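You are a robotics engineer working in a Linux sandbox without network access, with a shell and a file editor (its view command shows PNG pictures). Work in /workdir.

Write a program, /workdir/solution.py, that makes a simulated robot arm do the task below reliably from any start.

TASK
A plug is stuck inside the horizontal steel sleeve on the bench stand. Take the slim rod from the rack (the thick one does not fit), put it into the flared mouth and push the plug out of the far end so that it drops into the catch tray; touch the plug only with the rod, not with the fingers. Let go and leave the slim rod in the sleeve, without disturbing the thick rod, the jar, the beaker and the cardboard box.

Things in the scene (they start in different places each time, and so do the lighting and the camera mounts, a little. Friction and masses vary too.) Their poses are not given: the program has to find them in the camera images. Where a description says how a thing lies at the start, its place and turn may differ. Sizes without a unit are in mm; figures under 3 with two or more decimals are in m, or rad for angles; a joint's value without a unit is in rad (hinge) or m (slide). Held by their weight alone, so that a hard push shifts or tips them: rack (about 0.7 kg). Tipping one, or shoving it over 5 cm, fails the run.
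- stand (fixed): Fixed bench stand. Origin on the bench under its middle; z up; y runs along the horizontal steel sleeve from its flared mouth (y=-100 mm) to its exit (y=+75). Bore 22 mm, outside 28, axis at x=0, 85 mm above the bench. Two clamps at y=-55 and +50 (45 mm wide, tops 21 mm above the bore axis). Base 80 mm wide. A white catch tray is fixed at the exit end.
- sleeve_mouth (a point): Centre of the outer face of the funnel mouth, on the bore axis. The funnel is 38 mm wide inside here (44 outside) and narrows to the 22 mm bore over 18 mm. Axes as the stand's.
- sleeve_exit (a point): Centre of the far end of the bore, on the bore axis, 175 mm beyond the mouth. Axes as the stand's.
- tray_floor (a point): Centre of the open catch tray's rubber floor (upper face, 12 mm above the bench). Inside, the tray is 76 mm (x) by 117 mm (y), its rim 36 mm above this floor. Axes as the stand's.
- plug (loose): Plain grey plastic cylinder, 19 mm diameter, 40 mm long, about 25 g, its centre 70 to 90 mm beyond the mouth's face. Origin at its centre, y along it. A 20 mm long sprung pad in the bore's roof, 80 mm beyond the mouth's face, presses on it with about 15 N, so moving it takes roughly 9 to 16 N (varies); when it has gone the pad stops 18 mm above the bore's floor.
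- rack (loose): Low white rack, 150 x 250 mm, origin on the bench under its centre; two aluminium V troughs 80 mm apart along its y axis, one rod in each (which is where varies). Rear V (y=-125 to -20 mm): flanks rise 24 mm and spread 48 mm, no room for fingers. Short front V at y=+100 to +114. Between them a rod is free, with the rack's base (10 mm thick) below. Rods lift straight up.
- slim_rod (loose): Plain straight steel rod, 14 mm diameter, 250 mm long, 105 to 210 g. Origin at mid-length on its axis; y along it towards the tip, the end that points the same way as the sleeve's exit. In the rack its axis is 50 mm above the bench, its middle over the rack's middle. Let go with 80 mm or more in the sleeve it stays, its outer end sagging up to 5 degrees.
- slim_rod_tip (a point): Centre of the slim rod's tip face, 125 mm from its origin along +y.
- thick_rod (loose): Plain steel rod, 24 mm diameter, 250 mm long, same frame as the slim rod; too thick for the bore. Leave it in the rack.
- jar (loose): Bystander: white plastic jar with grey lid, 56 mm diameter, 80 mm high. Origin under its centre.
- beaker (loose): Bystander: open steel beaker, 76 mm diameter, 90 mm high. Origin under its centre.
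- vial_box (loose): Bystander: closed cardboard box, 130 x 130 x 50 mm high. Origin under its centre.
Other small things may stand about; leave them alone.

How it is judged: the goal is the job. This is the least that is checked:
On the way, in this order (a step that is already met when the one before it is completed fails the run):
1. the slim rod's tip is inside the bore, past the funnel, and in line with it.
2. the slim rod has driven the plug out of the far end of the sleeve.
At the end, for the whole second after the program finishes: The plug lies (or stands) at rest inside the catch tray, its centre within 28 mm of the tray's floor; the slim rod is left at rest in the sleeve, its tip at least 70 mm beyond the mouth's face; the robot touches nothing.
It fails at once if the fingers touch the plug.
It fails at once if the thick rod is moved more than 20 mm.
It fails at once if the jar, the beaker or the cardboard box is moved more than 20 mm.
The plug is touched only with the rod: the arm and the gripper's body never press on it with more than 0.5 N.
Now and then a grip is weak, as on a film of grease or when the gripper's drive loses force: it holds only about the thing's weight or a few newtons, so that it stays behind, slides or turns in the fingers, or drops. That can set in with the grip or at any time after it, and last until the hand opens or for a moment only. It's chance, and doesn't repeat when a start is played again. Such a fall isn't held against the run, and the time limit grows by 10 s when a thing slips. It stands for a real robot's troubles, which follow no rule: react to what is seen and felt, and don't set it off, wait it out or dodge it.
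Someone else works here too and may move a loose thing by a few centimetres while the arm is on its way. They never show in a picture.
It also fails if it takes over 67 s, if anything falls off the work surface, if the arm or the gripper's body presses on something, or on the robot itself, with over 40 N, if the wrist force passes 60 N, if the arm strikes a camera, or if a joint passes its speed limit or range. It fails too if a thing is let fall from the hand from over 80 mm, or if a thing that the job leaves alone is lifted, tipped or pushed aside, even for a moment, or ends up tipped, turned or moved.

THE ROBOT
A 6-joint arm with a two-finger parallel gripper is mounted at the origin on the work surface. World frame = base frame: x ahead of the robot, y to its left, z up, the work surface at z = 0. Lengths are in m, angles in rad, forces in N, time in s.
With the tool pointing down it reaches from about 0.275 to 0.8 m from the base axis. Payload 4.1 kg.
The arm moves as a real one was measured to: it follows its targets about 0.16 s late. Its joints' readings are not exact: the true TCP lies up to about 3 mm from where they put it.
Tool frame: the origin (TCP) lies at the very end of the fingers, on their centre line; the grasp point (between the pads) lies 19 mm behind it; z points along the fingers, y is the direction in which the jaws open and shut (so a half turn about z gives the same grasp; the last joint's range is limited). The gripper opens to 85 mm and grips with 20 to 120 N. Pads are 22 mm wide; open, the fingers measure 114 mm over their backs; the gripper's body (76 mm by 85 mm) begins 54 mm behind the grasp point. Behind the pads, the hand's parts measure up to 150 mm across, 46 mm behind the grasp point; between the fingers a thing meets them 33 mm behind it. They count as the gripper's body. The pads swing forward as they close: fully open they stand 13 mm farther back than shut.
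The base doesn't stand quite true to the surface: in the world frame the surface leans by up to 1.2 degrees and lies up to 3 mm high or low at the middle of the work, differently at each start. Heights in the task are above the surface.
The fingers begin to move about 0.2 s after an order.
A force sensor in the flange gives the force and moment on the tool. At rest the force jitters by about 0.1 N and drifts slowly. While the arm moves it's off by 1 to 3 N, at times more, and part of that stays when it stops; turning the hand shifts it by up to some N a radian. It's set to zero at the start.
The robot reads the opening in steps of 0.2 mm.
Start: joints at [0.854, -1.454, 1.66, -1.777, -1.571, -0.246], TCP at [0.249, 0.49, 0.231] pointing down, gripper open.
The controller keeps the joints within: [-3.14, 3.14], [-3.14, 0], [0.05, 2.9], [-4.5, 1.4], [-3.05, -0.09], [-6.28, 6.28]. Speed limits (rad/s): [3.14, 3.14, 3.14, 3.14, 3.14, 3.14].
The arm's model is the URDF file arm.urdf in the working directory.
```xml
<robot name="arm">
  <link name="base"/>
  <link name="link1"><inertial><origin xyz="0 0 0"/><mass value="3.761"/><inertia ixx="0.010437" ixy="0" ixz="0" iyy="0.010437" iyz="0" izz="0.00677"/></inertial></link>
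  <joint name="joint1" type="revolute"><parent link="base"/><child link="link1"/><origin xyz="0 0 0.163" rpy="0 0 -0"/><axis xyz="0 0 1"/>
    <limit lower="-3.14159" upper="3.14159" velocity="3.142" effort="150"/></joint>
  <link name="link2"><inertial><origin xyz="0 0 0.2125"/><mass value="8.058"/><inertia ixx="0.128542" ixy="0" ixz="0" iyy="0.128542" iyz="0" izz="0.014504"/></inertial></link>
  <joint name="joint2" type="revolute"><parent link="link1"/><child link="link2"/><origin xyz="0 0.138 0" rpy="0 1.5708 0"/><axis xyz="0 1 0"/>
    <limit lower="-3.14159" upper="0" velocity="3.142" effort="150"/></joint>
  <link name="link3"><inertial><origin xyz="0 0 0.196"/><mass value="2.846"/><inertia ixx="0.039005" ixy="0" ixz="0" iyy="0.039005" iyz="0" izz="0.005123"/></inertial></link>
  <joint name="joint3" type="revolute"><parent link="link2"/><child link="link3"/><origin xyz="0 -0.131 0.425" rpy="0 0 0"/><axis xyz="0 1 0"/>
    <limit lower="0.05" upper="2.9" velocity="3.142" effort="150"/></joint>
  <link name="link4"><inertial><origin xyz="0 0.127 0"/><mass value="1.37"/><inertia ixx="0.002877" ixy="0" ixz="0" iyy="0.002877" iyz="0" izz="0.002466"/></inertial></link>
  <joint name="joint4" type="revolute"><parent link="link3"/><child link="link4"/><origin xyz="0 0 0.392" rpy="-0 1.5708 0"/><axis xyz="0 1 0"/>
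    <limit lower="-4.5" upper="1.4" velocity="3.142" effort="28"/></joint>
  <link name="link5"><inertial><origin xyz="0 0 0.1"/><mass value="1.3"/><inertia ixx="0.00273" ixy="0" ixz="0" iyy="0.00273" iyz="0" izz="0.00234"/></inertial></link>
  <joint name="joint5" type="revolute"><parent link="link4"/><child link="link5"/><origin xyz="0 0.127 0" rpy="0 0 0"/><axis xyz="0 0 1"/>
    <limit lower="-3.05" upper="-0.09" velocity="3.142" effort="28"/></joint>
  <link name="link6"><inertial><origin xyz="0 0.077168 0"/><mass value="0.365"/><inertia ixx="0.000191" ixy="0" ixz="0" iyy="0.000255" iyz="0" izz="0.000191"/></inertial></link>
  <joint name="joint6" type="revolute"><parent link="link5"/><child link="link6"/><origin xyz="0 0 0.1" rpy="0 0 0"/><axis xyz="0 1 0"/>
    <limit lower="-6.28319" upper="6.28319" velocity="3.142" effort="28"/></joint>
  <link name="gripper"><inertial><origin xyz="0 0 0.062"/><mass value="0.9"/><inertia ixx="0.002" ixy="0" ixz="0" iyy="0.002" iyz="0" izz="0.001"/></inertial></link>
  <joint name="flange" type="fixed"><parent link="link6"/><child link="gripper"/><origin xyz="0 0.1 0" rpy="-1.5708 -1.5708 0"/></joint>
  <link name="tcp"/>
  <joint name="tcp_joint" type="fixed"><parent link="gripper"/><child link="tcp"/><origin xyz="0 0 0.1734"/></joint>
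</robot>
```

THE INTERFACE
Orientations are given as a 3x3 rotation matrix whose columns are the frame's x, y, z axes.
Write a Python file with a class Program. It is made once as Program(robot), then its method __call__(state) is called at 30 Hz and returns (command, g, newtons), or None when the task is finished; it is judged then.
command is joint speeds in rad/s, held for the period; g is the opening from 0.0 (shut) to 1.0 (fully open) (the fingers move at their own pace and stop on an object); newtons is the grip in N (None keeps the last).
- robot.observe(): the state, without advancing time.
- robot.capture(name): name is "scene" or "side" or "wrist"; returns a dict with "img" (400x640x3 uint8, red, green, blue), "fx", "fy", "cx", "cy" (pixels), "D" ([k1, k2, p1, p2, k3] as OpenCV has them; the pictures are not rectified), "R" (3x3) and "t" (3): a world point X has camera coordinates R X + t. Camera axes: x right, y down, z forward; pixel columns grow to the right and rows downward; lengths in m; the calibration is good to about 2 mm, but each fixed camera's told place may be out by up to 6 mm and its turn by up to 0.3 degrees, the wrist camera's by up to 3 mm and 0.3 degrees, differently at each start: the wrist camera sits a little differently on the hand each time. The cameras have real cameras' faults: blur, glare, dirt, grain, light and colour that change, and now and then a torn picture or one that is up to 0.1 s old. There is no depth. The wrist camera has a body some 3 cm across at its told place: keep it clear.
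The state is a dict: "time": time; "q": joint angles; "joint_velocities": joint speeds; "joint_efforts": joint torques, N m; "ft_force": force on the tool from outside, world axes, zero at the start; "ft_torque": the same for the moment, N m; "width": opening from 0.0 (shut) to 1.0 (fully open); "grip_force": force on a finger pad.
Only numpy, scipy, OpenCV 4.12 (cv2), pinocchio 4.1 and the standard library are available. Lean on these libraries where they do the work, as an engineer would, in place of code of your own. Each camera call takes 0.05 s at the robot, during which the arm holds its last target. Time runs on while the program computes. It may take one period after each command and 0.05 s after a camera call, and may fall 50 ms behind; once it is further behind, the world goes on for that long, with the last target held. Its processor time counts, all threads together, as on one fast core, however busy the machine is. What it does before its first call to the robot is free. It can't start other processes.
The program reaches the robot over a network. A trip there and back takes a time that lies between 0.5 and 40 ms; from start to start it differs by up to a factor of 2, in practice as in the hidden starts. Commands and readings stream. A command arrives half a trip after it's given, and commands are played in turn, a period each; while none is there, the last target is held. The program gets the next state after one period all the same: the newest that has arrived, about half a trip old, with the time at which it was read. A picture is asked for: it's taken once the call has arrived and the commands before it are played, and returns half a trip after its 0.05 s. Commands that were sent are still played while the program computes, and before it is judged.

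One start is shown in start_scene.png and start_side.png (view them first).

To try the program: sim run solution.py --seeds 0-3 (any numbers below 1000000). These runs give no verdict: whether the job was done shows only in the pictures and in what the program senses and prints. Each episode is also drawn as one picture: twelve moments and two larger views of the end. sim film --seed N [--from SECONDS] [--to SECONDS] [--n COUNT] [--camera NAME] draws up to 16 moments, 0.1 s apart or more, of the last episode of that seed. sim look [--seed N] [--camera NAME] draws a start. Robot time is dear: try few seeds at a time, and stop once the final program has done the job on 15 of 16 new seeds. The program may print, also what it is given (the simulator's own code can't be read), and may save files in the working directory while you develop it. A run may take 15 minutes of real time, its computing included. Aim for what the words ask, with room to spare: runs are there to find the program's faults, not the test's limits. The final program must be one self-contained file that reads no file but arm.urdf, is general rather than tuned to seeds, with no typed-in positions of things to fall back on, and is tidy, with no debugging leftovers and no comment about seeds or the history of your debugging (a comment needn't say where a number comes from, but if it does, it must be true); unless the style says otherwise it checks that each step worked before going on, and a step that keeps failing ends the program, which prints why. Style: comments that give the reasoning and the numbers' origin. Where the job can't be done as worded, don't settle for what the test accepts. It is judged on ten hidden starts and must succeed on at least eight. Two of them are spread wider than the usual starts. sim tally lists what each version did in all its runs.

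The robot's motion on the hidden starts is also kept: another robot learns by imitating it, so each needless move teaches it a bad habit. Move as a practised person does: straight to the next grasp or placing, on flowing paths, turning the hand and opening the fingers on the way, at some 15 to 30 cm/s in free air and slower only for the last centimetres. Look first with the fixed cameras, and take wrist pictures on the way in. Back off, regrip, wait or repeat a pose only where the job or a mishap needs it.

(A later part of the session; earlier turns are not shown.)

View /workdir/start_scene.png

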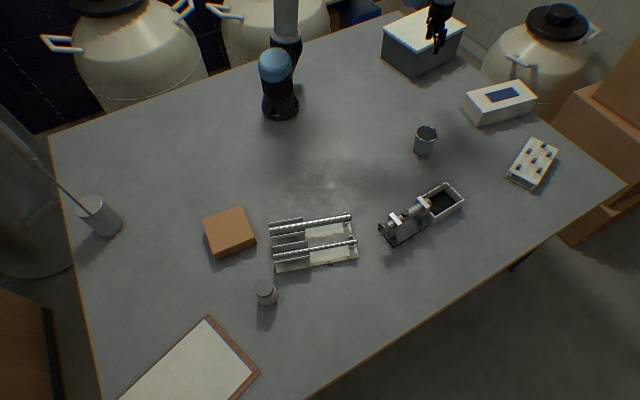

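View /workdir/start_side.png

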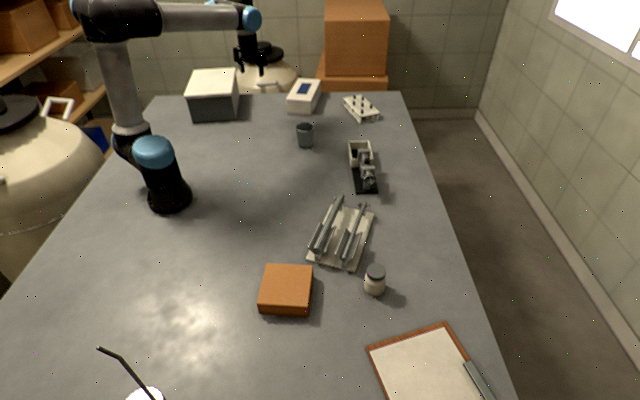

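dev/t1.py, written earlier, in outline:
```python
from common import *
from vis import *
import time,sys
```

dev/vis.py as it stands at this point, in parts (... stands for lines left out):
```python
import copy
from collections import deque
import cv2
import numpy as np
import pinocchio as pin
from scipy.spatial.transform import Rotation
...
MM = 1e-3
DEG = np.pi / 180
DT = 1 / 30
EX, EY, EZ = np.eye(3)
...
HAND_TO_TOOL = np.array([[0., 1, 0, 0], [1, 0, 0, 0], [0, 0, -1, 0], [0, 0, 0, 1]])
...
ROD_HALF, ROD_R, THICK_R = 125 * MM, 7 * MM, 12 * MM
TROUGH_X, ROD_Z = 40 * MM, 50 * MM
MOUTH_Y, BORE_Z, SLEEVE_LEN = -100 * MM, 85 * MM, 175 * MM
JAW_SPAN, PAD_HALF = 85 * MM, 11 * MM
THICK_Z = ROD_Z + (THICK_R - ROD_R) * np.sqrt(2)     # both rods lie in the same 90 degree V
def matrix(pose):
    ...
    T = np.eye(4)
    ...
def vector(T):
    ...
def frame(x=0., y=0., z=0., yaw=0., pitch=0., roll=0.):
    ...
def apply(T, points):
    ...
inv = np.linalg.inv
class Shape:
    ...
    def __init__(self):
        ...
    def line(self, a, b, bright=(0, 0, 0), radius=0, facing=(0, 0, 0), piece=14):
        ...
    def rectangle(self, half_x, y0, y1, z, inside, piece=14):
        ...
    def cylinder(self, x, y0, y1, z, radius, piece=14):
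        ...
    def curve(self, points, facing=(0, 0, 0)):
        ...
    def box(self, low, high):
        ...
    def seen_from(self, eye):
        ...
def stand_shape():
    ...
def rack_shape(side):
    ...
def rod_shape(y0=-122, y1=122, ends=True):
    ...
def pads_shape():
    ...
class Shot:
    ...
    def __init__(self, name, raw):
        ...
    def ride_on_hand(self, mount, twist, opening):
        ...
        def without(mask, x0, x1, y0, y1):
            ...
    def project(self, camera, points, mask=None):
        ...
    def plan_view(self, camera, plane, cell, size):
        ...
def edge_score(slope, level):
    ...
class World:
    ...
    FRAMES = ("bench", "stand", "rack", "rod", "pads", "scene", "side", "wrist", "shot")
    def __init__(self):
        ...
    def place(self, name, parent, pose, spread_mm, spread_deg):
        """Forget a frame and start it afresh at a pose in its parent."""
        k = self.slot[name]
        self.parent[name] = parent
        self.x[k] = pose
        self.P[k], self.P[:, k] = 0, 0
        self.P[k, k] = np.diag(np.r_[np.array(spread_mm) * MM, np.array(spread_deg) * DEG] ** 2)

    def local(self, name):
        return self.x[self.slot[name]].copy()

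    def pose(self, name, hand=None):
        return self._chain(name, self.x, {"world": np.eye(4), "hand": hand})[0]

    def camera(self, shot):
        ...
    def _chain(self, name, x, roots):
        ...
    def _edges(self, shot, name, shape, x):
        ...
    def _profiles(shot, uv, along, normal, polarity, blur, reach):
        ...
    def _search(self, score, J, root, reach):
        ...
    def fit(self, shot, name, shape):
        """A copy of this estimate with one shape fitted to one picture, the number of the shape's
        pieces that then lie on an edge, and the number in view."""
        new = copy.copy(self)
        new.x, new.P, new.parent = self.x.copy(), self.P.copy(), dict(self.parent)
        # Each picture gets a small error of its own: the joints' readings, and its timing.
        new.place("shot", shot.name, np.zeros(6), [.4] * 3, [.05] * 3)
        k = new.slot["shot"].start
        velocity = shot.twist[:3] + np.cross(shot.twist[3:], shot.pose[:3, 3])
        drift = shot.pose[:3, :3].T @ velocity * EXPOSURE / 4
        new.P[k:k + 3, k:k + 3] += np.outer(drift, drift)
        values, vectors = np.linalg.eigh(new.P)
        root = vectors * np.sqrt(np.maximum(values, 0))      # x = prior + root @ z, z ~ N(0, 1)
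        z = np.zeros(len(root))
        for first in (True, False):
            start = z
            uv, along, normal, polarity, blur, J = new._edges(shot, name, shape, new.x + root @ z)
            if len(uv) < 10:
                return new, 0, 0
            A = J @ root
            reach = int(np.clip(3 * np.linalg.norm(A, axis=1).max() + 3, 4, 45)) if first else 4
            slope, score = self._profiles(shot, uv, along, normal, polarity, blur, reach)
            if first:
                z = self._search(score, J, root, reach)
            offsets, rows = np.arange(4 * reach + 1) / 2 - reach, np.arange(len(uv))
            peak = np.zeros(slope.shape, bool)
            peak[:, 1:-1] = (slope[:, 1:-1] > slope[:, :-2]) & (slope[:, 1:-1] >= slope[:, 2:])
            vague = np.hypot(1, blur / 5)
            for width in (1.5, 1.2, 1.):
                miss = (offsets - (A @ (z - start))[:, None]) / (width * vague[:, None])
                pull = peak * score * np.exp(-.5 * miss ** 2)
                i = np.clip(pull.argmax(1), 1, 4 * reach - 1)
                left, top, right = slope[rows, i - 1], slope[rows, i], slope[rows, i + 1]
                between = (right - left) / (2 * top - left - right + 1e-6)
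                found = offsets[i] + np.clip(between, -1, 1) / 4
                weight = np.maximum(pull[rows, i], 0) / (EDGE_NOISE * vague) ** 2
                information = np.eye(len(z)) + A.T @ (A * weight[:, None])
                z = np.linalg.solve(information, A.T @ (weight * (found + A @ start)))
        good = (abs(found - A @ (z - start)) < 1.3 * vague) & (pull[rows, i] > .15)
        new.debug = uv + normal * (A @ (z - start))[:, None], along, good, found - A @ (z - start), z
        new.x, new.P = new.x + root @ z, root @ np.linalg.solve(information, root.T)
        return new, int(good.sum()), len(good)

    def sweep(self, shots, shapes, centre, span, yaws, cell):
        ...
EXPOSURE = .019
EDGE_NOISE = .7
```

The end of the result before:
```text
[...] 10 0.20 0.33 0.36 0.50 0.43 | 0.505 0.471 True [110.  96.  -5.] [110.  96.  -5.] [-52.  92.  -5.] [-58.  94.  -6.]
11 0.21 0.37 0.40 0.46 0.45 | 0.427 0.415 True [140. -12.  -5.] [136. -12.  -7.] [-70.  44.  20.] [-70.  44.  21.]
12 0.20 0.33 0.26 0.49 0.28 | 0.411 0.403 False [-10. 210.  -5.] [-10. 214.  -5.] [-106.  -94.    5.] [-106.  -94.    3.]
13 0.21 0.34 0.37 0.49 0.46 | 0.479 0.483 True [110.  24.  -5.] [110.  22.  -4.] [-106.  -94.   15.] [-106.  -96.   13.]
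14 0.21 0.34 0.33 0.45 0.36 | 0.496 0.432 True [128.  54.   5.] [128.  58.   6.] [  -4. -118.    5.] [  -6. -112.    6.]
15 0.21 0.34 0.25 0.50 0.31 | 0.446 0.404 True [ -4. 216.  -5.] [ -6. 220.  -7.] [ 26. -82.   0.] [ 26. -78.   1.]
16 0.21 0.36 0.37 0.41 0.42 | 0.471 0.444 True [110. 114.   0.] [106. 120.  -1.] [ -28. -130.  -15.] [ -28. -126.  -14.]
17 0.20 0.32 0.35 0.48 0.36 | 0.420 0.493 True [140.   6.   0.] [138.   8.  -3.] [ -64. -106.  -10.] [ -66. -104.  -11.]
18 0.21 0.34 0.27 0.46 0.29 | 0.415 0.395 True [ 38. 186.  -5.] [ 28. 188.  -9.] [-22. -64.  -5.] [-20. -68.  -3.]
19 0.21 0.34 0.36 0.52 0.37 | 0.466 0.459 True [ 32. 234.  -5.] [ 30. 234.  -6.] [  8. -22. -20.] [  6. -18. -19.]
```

```bash
cd /workdir/dev; cat > ctl.py <<'E'


# --------------------------------------------------------------------------------- moving

class Arm:
    """Leads a point along straight lines between goals and sends the arm a moving average of its
    pose. That rounds the corners and ramps the speed without overshoot, and lets a goal change
    at any moment."""

    TURN_RATE = 1.2                                  # rad/s
    WINDOW = np.hanning(13)[1:-1] / np.hanning(13).sum()     # 0.37 s: 1.5 m/s^2 at 28 cm/s

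    def __init__(self):
        self.model = pin.buildModelFromUrdf("arm.urdf")
        self.data = self.model.createData()
        self.tcp = self.model.getFrameId("tcp")

    def start(self, q):
        self.q = np.array(q)
        self.halt(self.hand(q))

    def hand(self, q):
        pin.framesForwardKinematics(self.model, self.data, q)
        return self.data.oMf[self.tcp].homogeneous @ HAND_TO_TOOL

    def twist(self, q, speeds):
        return pin.computeFrameJacobian(self.model, self.data, q, self.tcp, pin.WORLD) @ speeds

    def halt(self, T):
        """Drop whatever motion is still on its way and stay at T."""
        self.point = vector(T)
        self.trail = np.tile(self.point, (len(self.WINDOW), 1))

    def nudge(self, shift):
        """Shift the whole motion at once, past the averaging."""
        self.point[:3] += shift
        self.trail[:, :3] += shift

    def lead(self, goal, speed):
        """Move the leading point for one period. Says whether it has reached the goal."""
        gap = vector(goal) - self.point
        periods = max(np.linalg.norm(gap[:3]) / speed, abs(gap[3:]).max() / self.TURN_RATE) / DT
        self.point = self.point + gap / max(periods, 1)
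        return periods < 1.5

    def command(self):
        self.trail = np.vstack([self.trail[1:], self.point])
        goal, q = matrix(self.WINDOW @ self.trail), self.q
        for _ in range(3):
            T = self.hand(q)
            error = np.r_[goal[:3, 3] - T[:3, 3], pin.log3(goal[:3, :3] @ T[:3, :3].T)]
            J = pin.computeFrameJacobian(self.model, self.data, q, self.tcp, pin.LOCAL_WORLD_ALIGNED)
            q = q + J.T @ np.linalg.solve(J @ J.T + 1e-5 * np.eye(6), error)
        speeds = (q - self.q) / DT
        speeds /= max(1, abs(speeds).max() / 2.5)    # the limit is 3.14 rad/s
        self.q = self.q + speeds * DT
        return speeds


class Failed(Exception):
    """The job can't go on."""


class Program:
    def __init__(self, robot):
        self.arm, self.world = Arm(), World()
        self.stand_shape, self.rod_shape = stand_shape(), rod_shape()
        self.rack_shapes = {side: rack_shape(side) for side in (-1, 1)}
        self.robot = robot
        self.opening = JAW_SPAN
        self.force = np.zeros(3)
        self.script = self.job()

    def __call__(self, state):
        self.state, self.time = state, state["time"]
        self.hand = self.arm.hand(state["q"])
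        self.width = state["width"] * JAW_SPAN
        self.force += .35 * (state["ft_force"] - self.force)
        try:
            next(self.script)
        except StopIteration:
            return None
        except Failed as reason:
            print("Stopped:", reason)
            return None
        return self.arm.command(), self.opening / JAW_SPAN, GRIP

    def shoot(self, name):
        shot = Shot(name, self.robot.capture(name))
        self.shot_time = self.time
        if name == "wrist":
            if self.mount is None:
                self.mount = inv(self.hand) @ shot.pose
            twist = self.arm.twist(self.state["q"], self.state["joint_velocities"])
            shot.ride_on_hand(self.mount, twist, self.width)
        return shot

    def adopt(self, shot, name, shape, least=.45):
        world, good, seen = self.world.fit(shot, name, shape)
        self.note(shot, name, world, good, seen)
        if good >= max(10, least * seen):
            self.world = world
            return True
        return False

    def note(self, *a): pass
    def mark(self, *a): pass

    def survey(self):
        self.mount = None
        self.arm.start(self.state["q"])
        shots = [self.shoot("scene"), self.shoot("side")]
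        self.adopt(self.shoot("wrist"), "pads", pads_shape())
        yaws, fine = np.arange(-45, 46, 5) * DEG, np.arange(-4, 5) * DEG
        for name, shapes in (("stand", [self.stand_shape]), ("rack", list(self.rack_shapes.values()))):
            (score, pose), = self.world.sweep(shots, shapes[:1], (0, 0), (.27, .4), yaws, 6 * MM)
            found = self.world.sweep(shots, shapes, pose[:2], (.012, .012), pose[3] + fine, 2 * MM)
            best = np.argmax([score for score, _ in found])
            self.world.place(name, "bench", found[best][1], [5, 5, 0], [1.5, 0, 0])
        self.side = list(self.rack_shapes)[best]
        self.rack_seen = 0

    def in_view(self, name, shape):
        """How many of a shape's pieces the wrist camera has ahead of the fingers just now."""
        T = inv(self.hand @ self.mount) @ self.world.pose(name)
        x, y, z = apply(T, shape.rows[:, :3]).T
        return np.sum((abs(x) < .85 * z) & (y > -.53 * z) & (y < .2 * z))

    def look_at_rack(self, shot):
        stay, good, seen = self.world.fit(shot, "rack", self.rack_shapes[self.side])
        self.note(shot, "rack", stay, good, seen)
        options = [(good * 1.1 + 2 if self.rack_seen else good, good, seen, stay, self.side)]
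        yield
        pose = self.world.local("rack")
        sides = [self.side] if self.rack_seen >= 2 else [-1, 1]
        found = self.world.sweep([shot], [self.rack_shapes[s] for s in sides], pose[:2], (.06, .06),
                                 pose[3] + np.arange(-15, 16, 2.5) * DEG, 2.5 * MM)
        for side, (score, new) in zip(sides, found):
            if side == self.side and abs(new - pose)[:2].max() < 4 * MM and abs(new - pose)[3] < 2 * DEG:
                continue
            yield
            world = self.world.copy()
            world.place("rack", "bench", new, [2.5, 2.5, 0], [1.5, 0, 0])
            world, good, seen = world.fit(shot, "rack", self.rack_shapes[side])
            self.note(shot, "rack?%d" % side, world, good, seen)
            options.append((good, good, seen, world, side))
        _, good, seen, world, side = max(options, key=lambda o: o[0])
        if good >= max(25, .5 * seen):
            self.world, self.side = world, side
            self.rack_seen += 1

    def watcher(self):
        """Runs beside the approach: a wrist picture now and then."""
        while True:
            yield
            stand = self.in_view("stand", self.stand_shape) > 40
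            rack = self.in_view("rack", self.rack_shapes[self.side]) > 50
            if self.time - self.shot_time > .42 and (stand or rack):
                shot = self.shoot("wrist")
                if stand:
                    self.adopt(shot, "stand", self.stand_shape)
                if rack:
                    yield from self.look_at_rack(shot)

    def go(self, goal, speed, watch=None):
        while True:
            there = self.arm.lead(goal(), speed)
            if watch:
                next(watch)
            yield
            if there:
                return

    def arrive(self, goal, within, watch=None):
        deadline = self.time + 1.5
        while np.linalg.norm((self.hand - goal())[:3, 3]) > within and self.time < deadline:
            yield from self.go(goal, .08, watch)

    def wait(self, seconds):
        end = self.time + seconds
        while self.time < end:
            yield

    def close(self, goal):
        self.opening = 0
        deadline = self.time + 1.
        while self.time < deadline and (self.state["grip_force"] < .5 * GRIP or self.width > 16 * MM):
            yield from self.go(goal, .05)

    def sleeve(self, depth, pitch=0., x=0., z=AIM_Z):
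        return self.world.pose("stand") @ frame(x, MOUTH_Y + depth, z, pitch=pitch) @ frame(y=-ROD_HALF)

    def holding(self, rod):
        return rod @ inv(matrix(self.world.local("rod")))

    def job(self):
        self.survey()
        self.mark("surveyed")
        watch = self.watcher()
        bite = 11 * MM
        grasp = lambda up=0: self.world.pose("rack") @ frame(self.side * TROUGH_X, -5 * MM, ROD_Z - bite + up)
        stand = self.world.pose("stand")
        a, b = apply(inv(stand), self.hand[:3, 3]), apply(inv(stand), grasp()[:3, 3])
        y = max(60 * MM, b[1] + 70 * MM)
        x = np.clip(np.interp(y, [b[1], a[1]], [b[0], a[0]]), -.11, .11)
        over = stand @ frame(x, y, .2, yaw=vector(inv(stand) @ grasp())[3] * .6)
        self.opening = 42 * MM
        yield from self.go(lambda: over, .28, watch)
        yield from self.go(lambda: grasp(.115), .22, watch)
        self.mark("hover")
        yield from self.go(lambda: grasp(.03), .15, watch)
        yield from self.go(grasp, .09, watch)
        yield from self.arrive(grasp, 25 * MM, watch)
        yield from self.arrive(grasp, 5 * MM)
        self.mark("close")
        yield from self.close(grasp)
        self.mark("closed")
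        rod = self.world.pose("rack") @ frame(self.side * TROUGH_X, 0, ROD_Z)
        self.world.place("rod", "hand", vector(inv(self.hand) @ rod) * [0, 1, 1, 0, 1, 0], [.3, 1, 1], [.2, .5, 0])
        start = grasp()
        yield from self.go(lambda: start @ frame(z=60 * MM), .16)
        tip = apply(inv(stand), apply(rod, ROD_HALF * EY))
        if tip[1] > MOUTH_Y - 30 * MM:
            yield from self.go(lambda: self.holding(self.sleeve(-30 * MM, -2 * DEG, np.clip(tip[0], -.05, .05), .1)), .25)
        self.mark("carry")
        self.probe("carry")
        yield from self.go(lambda: self.holding(self.sleeve(-32 * MM, -4 * DEG, 0, AIM_Z + 5 * MM)), .22)
        yield from self.go(lambda: self.holding(self.sleeve(5 * MM, -4 * DEG)), .1)
        self.probe("mouth")
        yield from self.go(lambda: self.holding(self.sleeve(45 * MM)), .06)
        d1 = ROD_HALF + self.world.local("rod")[1] - 17 * MM
        yield from self.go(lambda: self.holding(self.sleeve(70 * MM)), .045)
        self.probe("in")
        end = lambda: self.holding(self.sleeve(d1))
        yield from self.go(end, .045)
        yield from self.arrive(end, 2 * MM)
        self.opening = 30 * MM
        self.mark("open")
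        self.probe("end1")
        yield from self.wait(.3)
        pitch = np.arctan(4 / 72)
        sag = lambda: self.sleeve(d1, pitch, z=81 * MM + (d1 - 18 * MM) * 4 / 72)
        self.world.place("rod", "stand", vector(inv(self.world.pose("stand")) @ sag()), [1, 1, 1], [.5, 1, 0])
        again = lambda: sag() @ frame(0, ROD_HALF - 185 * MM - 17 * MM, -7 * MM)
        yield from self.go(again, .16)
        yield from self.arrive(again, 6 * MM)
        self.probe("again")
        yield from self.close(again)
        self.world.place("rod", "hand", vector(inv(self.hand) @ sag()) * [0, 1, 1, 0, 1, 0], [.3, 1, 1], [.2, .5, 0])
        self.mark("closed2")
        yield from self.go(lambda: self.holding(self.sleeve(d1 + 15 * MM)), .07)
        end = lambda: self.holding(self.sleeve(185 * MM))
        yield from self.go(end, .06)
        yield from self.arrive(end, 2 * MM)
        self.opening = 40 * MM
        self.probe("end2")
        yield from self.wait(.25)
        away = self.hand @ frame(0, -15 * MM, 80 * MM)
        yield from self.go(lambda: away, .2)
        yield from self.arrive(lambda: away, 3 * MM)
        self.probe("done")

    def probe(self, what): pass
E
python3 - <<'E'
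s=open('vis.py').read()
s=s.replace('''        new = copy.copy(self)
        new.x, new.P, new.parent = self.x.copy(), self.P.copy(), dict(self.parent)
''','''        new = self.copy()
''').replace('''    def local(self, name):''','''    def copy(self):
        return copy.deepcopy(self)

    def local(self, name):''')
s+='GRIP = 50\nAIM_Z = 83 * MM\n'
open('vis.py','w').write(s)
E
cat > hook.py <<'E'

import pickle, time as _t
_Base = Program
class _Rob:
    def __init__(s, r, p): s.r, s.p = r, p
    def capture(s, n):
        c = s.r.capture(n); s.p.L['caps'].append((n, c, s.p.state)); return c
class Program(_Base):
    def __init__(s, robot):
        s.L = dict(caps=[], notes=[], ticks=[], marks=[], probes=[]); super().__init__(_Rob(robot, s))
    def note(s, shot, name, world, good, seen):
        s.L['notes'].append((len(s.L['caps']) - 1, s.time, name, good, seen, world.x.copy(), getattr(world, 'debug', None) if seen else None))
    def mark(s, *a): s.L['marks'].append((s.time,) + a)
    def probe(s, what):
        s.shoot('wrist'); s.L['probes'].append((what, len(s.L['caps']) - 1, s.world.x.copy(), s.world.P.copy(), dict(s.world.parent)))
        if what in ('done', 'end2'): s.shoot('scene'); s.shoot('side')
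    def __call__(s, st):
        out = super().__call__(st)
        s.L['ticks'].append((st, s.hand, s.arm.hand(s.arm.q), s.world.pose('stand'), s.world.pose('rod', s.hand) if 'rod' in s.world.parent else None, s.opening))
        if out is None:
            s.L['mount'] = s.mount
            n = '/workdir/data/r_%d.pkl' % _t.time_ns(); pickle.dump(s.L, open(n, 'wb')); print([(round(m[0], 2),) + m[1:] for m in s.L['marks']])
        return out
E
cat > rep.py <<'E'
from t1 import *
def run(i): return pickle.load(open(sorted(glob.glob('/workdir/data/r_*.pkl'))[i],'rb'))
def notes(L):
    for k,t,name,g,n,x,dbg in L['notes']:
        X=x.reshape(-1,6)*U
        print(k,'%.2f'%t,name,g,n,'bench',X[0,[2,4,5]],'stand',X[1,[0,1,3]],'rack',X[2,[0,1,3]],'rod',X[3,:5],'cam',X[7,:3],'shot',X[8,:3])
def ticks(L,t0=0,t1=99,step=2):
    for st,H,C,S,R,o in L['ticks'][::step]:
        if t0<=st['time']<=t1:
            tip=apply(inv(S)@R,ROD_HALF*EY)*1e3+[0,100,0] if R is not None else 0
            print('%.2f'%st['time'],apply(inv(S),H[:3,3])*1e3,tip,'F',S[:3,:3].T@st['ft_force'],'M',S[:3,:3].T@st['ft_torque']*100,'w %.1f g %.0f'%(st['width']*85,st['grip_force']))
def sheet(L,name='o',k=1):
    ims=[]
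    for i,(n,c,st) in enumerate(L['caps']):
        im=c['img'].copy()
        for j,t,nm,g,nn,x,dbg in L['notes']:
            if j==i and dbg is not None and '?' not in nm:
                class W: debug=dbg
                im=draw(im,W,1)
        cv2.putText(im,'%d %.2f'%(i,st['time']),(5,20),0,.6,(255,255,0),2);ims.append(im)
    ims=ims[2:]
    while len(ims)%4: ims.append(ims[0]*0)
    save(name,cv2.resize(np.vstack([np.hstack(ims[i:i+4]) for i in range(0,len(ims),4)]),None,fx=.78,fy=.78,interpolation=cv2.INTER_AREA))
E
cat > mk.sh <<'E'
cd /workdir; cat dev/vis.py dev/ctl.py dev/hook.py > dev/trial.py
E
sh mk.sh; cd ..; sim run dev/trial.py --seeds 1; cd dev; python3 -c "
from rep import *
L=run(-1);notes(L);ticks(L,3.5,99,3);sheet(L)"
```

View /workdir/pics/o.png

```text
seed 1: ran (15.56 s, 0.07 s of it while the program computed)
  peaks (forces smoothed over 0.04 s; joint_speed as a share of its limit): {'wrist_N': 7.14, 'joint_speed': 0.25}
  printed:
    [(0.0, 'surveyed'), (3.83, 'hover'), (5.16, 'close'), (5.59, 'closed'), (5.96, 'carry'), (9.95, 'open'), (11.45, 'closed2')]
seed 1 drawn, picture: /workdir/pics/film_22_1.png
1 run
2 0.00 pads 36 36 bench [0. 0. 0.] stand [0. 0. 0.] rack [0. 0. 0.] rod [0. 0. 0. 0. 0.] cam [ 1.4 -0.7 -0.1] shot [0. 0. 0.]
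3 0.90 stand 26 38 bench [-1.6 -0.6  1. ] stand [ 51.  203.1   8.4] rack [ -58. -148.  -20.] rod [0. 0. 0. 0. 0.] cam [ 1.1 -0.7 -0.2] shot [0.2 0.1 0. ]
4 1.35 stand 60 83 bench [-0.6 -0.   1.8] stand [ 46.7 205.5   7.8] rack [ -58. -148.  -20.] rod [-0.  0.  0.  0. -0.] cam [ 0.7 -0.7 -0.1] shot [0.4 0.4 0.3]
5 1.80 stand 60 75 bench [ 0.3 -0.1  1.9] stand [ 45.8 206.1   7.4] rack [ -58. -148.  -20.] rod [-0. -0.  0.  0.  0.] cam [ 0.5 -0.6 -0.1] shot [0.4 0.7 0.4]
6 2.25 stand 50 71 bench [-0.7 -0.1  1.6] stand [ 46.1 206.5   7.3] rack [ -58. -148.  -20.] rod [-0. -0.  0.  0. -0.] cam [ 0.6 -0.4 -0.2] shot [0.2 0.8 0.1]
7 2.70 stand 30 45 bench [-1.  -0.   1.5] stand [ 46.4 206.5   7.4] rack [ -58. -148.  -20.] rod [-0. -0.  0.  0.  0.] cam [ 0.6 -0.4 -0.2] shot [-0.1 -0.1 -0.1]
8 3.22 rack 41 61 bench [-0.9 -0.1  1.5] stand [ 46.4 206.5   7.3] rack [ -61.4 -144.5  -19.6] rod [-0. -0.  0.  0.  0.] cam [ 0.6 -0.3 -0.2] shot [0.1 0.1 0. ]
8 3.34 rack?-1 58 66 bench [-0.7 -0.1  1.5] stand [ 46.4 206.4   7.3] rack [ -62.8 -143.5  -20.3] rod [-0.  0. -0.  0.  0.] cam [ 0.6 -0.4 -0.2] shot [-0.  -0.1 -0. ]
8 3.38 rack?1 43 65 bench [-2.4  0.3  1.5] stand [ 46.4 206.9   7.4] rack [ -65.4 -143.1  -21.3] rod [ 0. -0. -0.  0. -0.] cam [ 0.7 -0.2 -0.3] shot [-0.2 -0.1 -0.4]
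9 3.64 rack 90 103 bench [-1.9  0.1  1.4] stand [ 46.6 207.2   7.3] rack [ -62.9 -143.2  -20.4] rod [ 0.  0. -0.  0. -0.] cam [ 0.7  0.1 -0.4] shot [-0.  -0.2 -0.8]
9 3.76 rack?1 49 98 bench [-0.7 -0.1  1.5] stand [ 46.3 206.5   7.3] rack [ -62.2 -144.2  -20.7] rod [-0.  0.  0.  0.  0.] cam [ 0.6 -0.4 -0.2] shot [-0.  -0.1 -0. ]
10 4.09 rack 104 133 bench [-1.8  0.1  1.3] stand [ 46.8 207.    7.4] rack [ -63.  -144.1  -20.4] rod [ 0.  0. -0.  0. -0.] cam [ 0.7 -0.  -0.4] shot [ 0.6 -0.6 -0.5]
11 4.54 rack 72 87 bench [-1.9  0.1  1.2] stand [ 46.8 206.9   7.4] rack [ -63.2 -144.5  -20.5] rod [ 0.  0. -0.  0. -0.] cam [ 0.8 -0.1 -0.4] shot [ 0.1 -0.3 -0.4]
3.54 [-113.3 -265.3  164.5] 0 F [-0.7  1.  -1.7] M [ 0.2 -6.   0.2] w 42.0 g 0
3.64 [-116.1 -284.6  162.2] 0 F [ 2.8 -0.2 -2.2] M [ -8.1 -14.3  -0.5] w 42.0 g 0
3.79 [-128.1 -302.9  161. ] 0 F [2.9 0.8 0. ] M [ -4.2 -17.8   0.1] w 42.0 g 0
3.89 [-142.4 -309.1  159.6] 0 F [0.9 0.2 0.1] M [ -1.  -12.2  -1.4] w 42.0 g 0
3.99 [-160.6 -313.7  157.8] 0 F [-0.9  1.  -0.1] M [-1.1 -0.3 -0.2] w 42.0 g 0
4.09 [-176.5 -316.9  153.3] 0 F [ 0.5  0.5 -0.2] M [-4.5  8.4 -1.3] w 42.0 g 0
4.24 [-187.8 -318.8  141.5] 0 F [0.5 0.3 0.4] M [-1.3  2.6  0.1] w 42.0 g 0
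4.34 [-189.8 -319.2  130.5] 0 F [0.5 0.3 1.1] M [ 0.  -1.3  0.9] w 42.0 g 0
4.44 [-190.6 -319.3  116.8] 0 F [ 0.4 -0.1  1.1] M [-0.2 -3.7 -0.6] w 42.0 g 0
4.54 [-190.9 -319.5  102.2] 0 F [1.6 0.5 1.2] M [ 0.4 -5.5  1.2] w 42.0 g 0
4.69 [-191.2 -319.6   83.7] 0 F [ 1.3 -0.6 -0.3] M [ 0.5 -4.5  0.1] w 42.0 g 0
4.79 [-191.3 -319.8   73.2] 0 F [0.2 0.4 0.9] M [ 0.1 -3.8 -0.5] w 42.0 g 0
4.89 [-191.4 -319.9   62.9] 0 F [0.9 0.2 0. ] M [ 0.4 -4.8 -0.8] w 42.0 g 0
4.99 [-191.5 -320.    53.6] 0 F [ 0.1 -0.2  0.9] M [ 1.  -4.3 -1. ] w 42.0 g 0
5.09 [-191.7 -320.    46. ] 0 F [0.2 0.9 0.5] M [ 0.9 -3.6  0.1] w 42.0 g 0
5.19 [-191.8 -320.1   41.6] 0 F [0.7 0.6 1.1] M [ 0.6 -4.6 -0.3] w 42.0 g 0
5.29 [-191.9 -320.1   39.8] 0 F [0.4 0.8 0.4] M [ 0.1 -4.3  1.2] w 42.0 g 0
5.39 [-191.8 -320.2   39.2] 0 F [0.6 0.9 0.3] M [ 1.2 -5.9  0.9] w 38.4 g 0
5.49 [-191.8 -320.2   39.1] 0 F [0.9 0.7 0.5] M [ 1.8 -4.7  0.8] w 23.8 g 0
5.59 [-191.9 -320.2   39.1] [-131.2 -105.2   50. ] F [-2.6  2.8  6.1] M [51.1 82.3 -6. ] w 11.9 g 50
5.69 [-191.9 -320.1   39.1] [-131.2 -105.1   50. ] F [-2.   1.9  4.3] M [35.8 57.9 -5.7] w 11.9 g 49
5.79 [-192.  -320.1   39.8] [-131.3 -105.1   50.7] F [ 0.4  0.6 -2.1] M [ 1.1 -3.4  0.6] w 11.9 g 49
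5.89 [-192.1 -320.    44.2] [-131.3 -105.    55.2] F [ 0.2  0.9 -3.7] M [-0.1 -2.6 -0.1] w 11.9 g 49
6.04 [-191.8 -320.2   60.4] [-131.1 -105.2   71.3] F [ 1.  -0.4 -0.5] M [-2.1 -3.7 -1.1] w 11.9 g 49
6.14 [-191.7 -320.1   70.8] [-131.1 -105.1   81.7] F [ 0.6  1.3 -2.6] M [-1.6  3.2  0.5] w 11.9 g 49
6.24 [-189.3 -319.5   82.5] [-129.3 -104.1   93.3] F [-0.6  1.3 -0.8] M [-5.3 10.7  0. ] w 11.9 g 49
6.34 [-180.8 -317.2   90.9] [-123.3 -100.5  101.3] F [-2.   0.2 -2.4] M [-6.  13.1 -0.2] w 11.9 g 49
6.44 [-165.6 -312.7   94.3] [-112.6  -93.8  103.9] F [ 1.   0.9 -1.4] M [-1.7  3.6 -0.5] w 11.9 g 49
6.54 [-146.6 -307.    94.5] [-99.4 -85.7 103.3] F [ 0.5  2.  -1.8] M [ 1.3 -2.3  0.8] w 11.9 g 49
6.64 [-126.2 -300.9   93.7] [-85.3 -77.2 101.6] F [ 0.1  0.4 -1.6] M [ 4.5 -4.9  0.3] w 11.9 g 49
6.74 [-105.3 -294.7   92.6] [-71.  -68.9  99.4] F [ 0.6 -0.8 -0.3] M [ 7.1 -5.9 -0.8] w 11.9 g 49
6.84 [ -84.3 -288.3   91.3] [-56.7 -60.9  97.2] F [ 1.1  2.6 -4.6] M [ 6.8 -4.8 -1.4] w 11.9 g 49
6.94 [ -63.3 -282.    90.1] [-42.5 -53.3  94.9] F [ 0.4  2.6 -1. ] M [10.5 -6.8 -1. ] w 11.9 g 49
7.04 [ -42.4 -275.7   88.8] [-28.4 -46.   92.7] F [ 2.6  2.3 -2.3] M [10.9 -8.1 -1.2] w 11.9 g 49
7.14 [ -23.5 -268.8   87.5] [-15.7 -38.6  90.4] F [ 2.2  3.3 -1.4] M [ 11.5 -17.2   0. ] w 11.9 g 49
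7.24 [ -10.7 -260.9   86. ] [ -7.1 -30.5  88.3] F [ 2.   0.9 -2.9] M [ 11.2 -19.8   0.6] w 11.9 g 49
7.40 [  -3.  -247.8   84. ] [ -2.  -17.3  86. ] F [ 1.8  1.1 -1.7] M [15.6 -7.8 -1.8] w 11.9 g 49
7.50 [  -1.5 -240.8   83.1] [ -1.  -10.3  85. ] F [ 1.6  1.4 -0.6] M [12.7 -5.7 -0.7] w 11.9 g 49
7.60 [  -0.8 -232.7   81.8] [-0.6 -2.2 84. ] F [ 2.   2.1 -2.1] M [16.  -5.  -1.9] w 11.9 g 49
7.70 [  -0.4 -225.2   80.6] [-0.3  5.3 83.4] F [ 1.8  1.4 -1.3] M [16.4 -5.1 -1.6] w 11.9 g 49
7.80 [  -0.2 -218.7   79.3] [-0.2 11.7 83.1] F [ 1.2  1.6 -0.3] M [13.2 -4.1 -2.2] w 11.9 g 49
7.90 [  -0.2 -212.7   78. ] [-0.1 17.7 83. ] F [ 1.6  1.6 -1.5] M [10.5 -4.7 -2.6] w 11.9 g 49
8.00 [  -0.1 -206.8   76.8] [-0.1 23.6 83. ] F [ 1.7  2.  -0.9] M [ 7.8 -4.2 -3.2] w 11.9 g 49
8.10 [  -0.1 -200.9   75.4] [-0.1 29.4 82.9] F [ 1.2  1.9 -1.1] M [ 6.4 -4.  -2.3] w 11.9 g 49
8.20 [  -0.1 -195.1   74.2] [-0.1 35.1 82.9] F [ 2.3  2.8 -2.3] M [ 4.  -4.5 -2.3] w 11.9 g 49
8.30 [  -0.1 -189.5   73.1] [-0.1 40.6 82.8] F [ 1.1  2.1 -0.9] M [ 2.8 -4.5 -1.9] w 11.9 g 49
8.40 [  -0.1 -184.4   72.4] [-0.1 45.7 82.8] F [ 2.3  1.5 -1.4] M [ 1.4 -3.9 -2.4] w 11.9 g 49
8.50 [  -0.1 -179.6   72.2] [-0.1 50.5 82.8] F [ 2.1  1.6 -1.8] M [ 0.6 -3.8 -2.7] w 11.9 g 49
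8.60 [  -0.1 -175.    72.1] [-0.1 55.  82.8] F [ 1.4  2.6 -2.3] M [ 0.6 -4.1 -2. ] w 11.9 g 49
8.75 [  -0.1 -169.7   72.1] [-0.1 60.4 82.8] F [ 2.  -5.3 -1.7] M [-175.5    0.2    0.8] w 11.9 g 49
8.85 [  -0.1 -166.3   72.1] [-0.  63.7 82.7] F [ 1.6 -5.8 -1.4] M [-179.2    2.4    0.5] w 11.9 g 49
8.95 [  -0.1 -162.2   72.1] [ 0.  67.9 82.8] F [ 1.2 -5.2 -2.4] M [-180.5    2.8    1.1] w 11.9 g 49
9.05 [  -0.1 -157.7   72. ] [-0.  72.3 82.7] F [ 2.4 -5.4 -2.3] M [-178.7    2.1    1.2] w 11.9 g 49
9.15 [  -0.1 -153.3   72. ] [-0.  76.8 82.7] F [ 1.8 -5.5 -1. ] M [-176.8    3.7    0.7] w 11.9 g 49
9.25 [  -0.1 -148.8   72. ] [-0.  81.3 82.7] F [ 2.2 -4.6 -1.5] M [-174.4    5.1    2.2] w 11.9 g 49
9.35 [  -0.1 -144.3   72. ] [-0.  85.8 82.7] F [ 0.9 -4.9 -1.8] M [-166.6   10.9    5.5] w 11.9 g 49
9.45 [  -0.1 -139.5   71.9] [-0.1 90.6 82.7] F [ 1.5  1.1 -2. ] M [-16.2  -1.8  -0.4] w 11.9 g 49
9.55 [  -0.1 -134.5   71.9] [-0.1 95.6 82.8] F [ 2.3  2.3 -1.4] M [-0.2 -4.9 -3.7] w 11.9 g 49
9.65 [  -0.1 -129.9   71.9] [ -0.1 100.1  82.8] F [ 2.1  1.  -1.5] M [-1.2 -4.1 -2.3] w 11.9 g 49
9.75 [  -0.1 -125.5   71.9] [ -0.1 104.5  82.8] F [ 1.7  1.8 -0.8] M [-0.2 -4.3 -1. ] w 11.9 g 49
9.85 [  -0.1 -121.5   71.9] [ -0.1 108.6  82.8] F [ 1.4  1.5 -1.5] M [ 0.9 -3.8 -1. ] w 11.9 g 49
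9.95 [  -0.1 -118.7   71.9] [ -0.1 111.3  82.9] F [ 1.4  1.6 -2.4] M [ 0.6 -3.8 -1.9] w 11.9 g 49
10.10 [  -0.1 -117.3   71.9] [ -0.1 112.7  82.8] F [ 1.9  1.4 -2.2] M [-2.  -3.9 -1.8] w 11.9 g 49
10.20 [  -0.1 -117.1   71.9] [ -0.1 112.9  82.8] F [ 2.1  1.1 -1.7] M [-1.2 -3.8 -3. ] w 11.9 g 49
10.30 [  -0.  -117.    72.1] [ -0.  113.   86.3] F [2.  1.2 0. ] M [ 0.8 -4.3 -3.3] w 25.2 g 0
10.40 [   0.  -117.2   72.1] [ -0.  113.   86.3] F [ 2.1  1.6 -0.1] M [ 1.1 -4.3 -4.2] w 30.1 g 0
10.50 [  -0.  -118.8   72. ] [ -0.  113.   86.3] F [2.6 2.6 0.1] M [10.3 -4.2 -1.6] w 30.1 g 0
10.60 [   0.  -125.1   71.7] [ -0.  113.   86.3] F [ 3.5  3.  -0.5] M [ 9.5 -5.2 -3. ] w 30.1 g 0
10.70 [   0.1 -136.8   71. ] [ -0.  113.   86.3] F [1.5 2.4 0.7] M [ 2.7 -4.8 -2.5] w 30.1 g 0
10.80 [   0.1 -151.3   70.2] [ -0.  113.   86.3] F [ 1.1  3.9 -0.5] M [-2.5 -4.7 -3.9] w 30.1 g 0
10.90 [   0.2 -166.3   69.4] [ -0.  113.   86.3] F [2.  2.4 0.9] M [-11.3  -4.3  -2.5] w 30.1 g 0
11.00 [   0.1 -178.3   68.6] [ -0.  113.   86.3] F [1.9 0.4 0.1] M [-18.   -3.7  -2.3] w 30.1 g 0
11.15 [   0.  -186.4   68.2] [ -0.  113.   86.3] F [ 2.1  1.6 -0.9] M [-14.2  -3.5  -2. ] w 30.1 g 0
11.25 [   0.  -187.7   68.1] [ -0.  113.   86.3] F [ 1.9  1.8 -0. ] M [-10.1  -4.2  -2.3] w 30.1 g 0
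11.35 [   0.  -188.1   68.1] [ -0.  113.   86.3] F [ 2.1  1.9 -0.4] M [-8.2 -4.9 -1.9] w 26.5 g 0
11.45 [   0.  -188.2   68.1] [  0.  113.   86.3] F [2.3 1.6 0.4] M [ -9.1 -10.   -8.7] w 12.1 g 38
11.55 [   0.  -188.2   68.1] [  0.  113.   86.3] F [2.3 1.8 0.5] M [-5.6 -8.2 -6.2] w 11.7 g 51
11.65 [   0.1 -188.    68.3] [  0.1 113.3  86.2] F [ 2.3  0.2 -0.2] M [-34.4 -14.   -7.1] w 11.7 g 51
11.75 [  -0.  -186.4   69.2] [  0.1 115.   85.7] F [ 2.3  0.7 -1. ] M [-25.9  -8.5  -3.4] w 11.7 g 51
11.85 [  -0.1 -182.5   71.2] [  0.  119.1  84.8] F [1.2 0.5 0.3] M [-20.3  -8.1  -4.6] w 11.7 g 51
11.95 [  -0.  -177.1   73.5] [ -0.  124.8  83.9] F [ 2.5  0.8 -0.5] M [-15.9  -5.8  -3.7] w 11.7 g 51
12.05 [  -0.  -171.2   75. ] [ -0.  130.7  83.3] F [ 2.6  1.  -1.5] M [-13.3  -3.8  -1.7] w 11.7 g 51
12.15 [  -0.  -165.2   75.6] [ -0.1 136.7  83. ] F [ 2.1  1.5 -2.1] M [-12.3  -4.6  -2.4] w 11.7 g 51
12.25 [  -0.1 -159.3   75.8] [ -0.1 142.7  82.9] F [ 1.8  2.1 -1.4] M [-11.3  -4.1  -1. ] w 11.7 g 51
12.35 [  -0.1 -153.3   75.8] [ -0.1 148.7  82.9] F [ 2.5  0.9 -1.9] M [-11.7  -5.5  -1.5] w 11.7 g 51
12.45 [  -0.1 -147.3   75.8] [ -0.1 154.6  82.9] F [ 1.9  1.5 -0.8] M [-10.5  -2.9  -2.3] w 11.7 g 51
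12.55 [  -0.1 -141.3   75.9] [ -0.1 160.7  82.9] F [ 2.5  1.5 -0.4] M [-12.2  -3.4  -3. ] w 11.7 g 51
12.65 [  -0.1 -135.3   75.9] [ -0.1 166.7  82.9] F [ 2.   2.  -0.2] M [ 0.9 -6.5 -2.3] w 11.7 g 51
12.75 [  -0.  -129.3   75.9] [ -0.  172.7  82.9] F [ 0.7  0.8 -0.3] M [-3.1 -4.3 -2.3] w 11.7 g 51
12.85 [  -0.  -123.8   75.9] [ -0.1 178.2  82.9] F [ 2.5  1.9 -1.1] M [ 0.6 -4.7 -2.6] w 11.7 g 51
12.95 [  -0.  -119.8   75.9] [ -0.1 182.1  82.9] F [ 2.2  2.  -0.3] M [ 1.6 -3.8 -3.2] w 11.7 g 51
13.21 [  -0.1 -117.1   75.9] [ -0.1 184.9  82.9] F [ 1.7  1.2 -0.5] M [-3.3 -4.  -2.4] w 11.7 g 51
13.31 [  -0.  -117.    75.9] [ -0.1 185.   82.9] F [ 2.   1.2 -0.9] M [-2.7 -4.2 -2.2] w 11.7 g 51
13.41 [  -0.1 -117.    76. ] [ -0.1 184.9  83. ] F [ 1.7  1.2 -0.4] M [ 1.8 -3.9 -1.6] w 15.1 g 0
13.51 [  -0.2 -117.4   78.1] [ -0.2 184.6  85.2] F [ 1.8  2.2 -0.3] M [ 4.5 -4.1 -2.3] w 29.9 g 0
13.61 [  -0.2 -118.8   85.9] [ -0.2 183.1  92.9] F [ 1.9  1.3 -1.6] M [ 1.7 -4.3 -1.5] w 39.9 g 0
13.71 [  -0.  -121.5  100.2] [ -0.  180.4 107.3] F [ 1.4  2.3 -1.7] M [ 0.8 -4.6 -1. ] w 40.1 g 0
13.81 [   0.2 -125.   118.1] [  0.2 177.  125.1] F [ 2.8  0.6 -0.8] M [ 0.2 -4.8 -2.4] w 40.1 g 0
13.91 [   0.3 -128.2  135.5] [  0.3 173.7 142.5] F [ 2.2  1.4 -0.1] M [-2.2 -4.8 -1.1] w 40.1 g 0
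14.01 [   0.3 -130.5  147.7] [  0.3 171.4 154.6] F [2.4 1.  0.4] M [-1.7 -3.6 -2.8] w 40.1 g 0
14.11 [   0.2 -131.6  153.3] [  0.2 170.4 160.3] F [2.  1.7 0.4] M [-1.4 -4.3 -1.5] w 40.1 g 0
```

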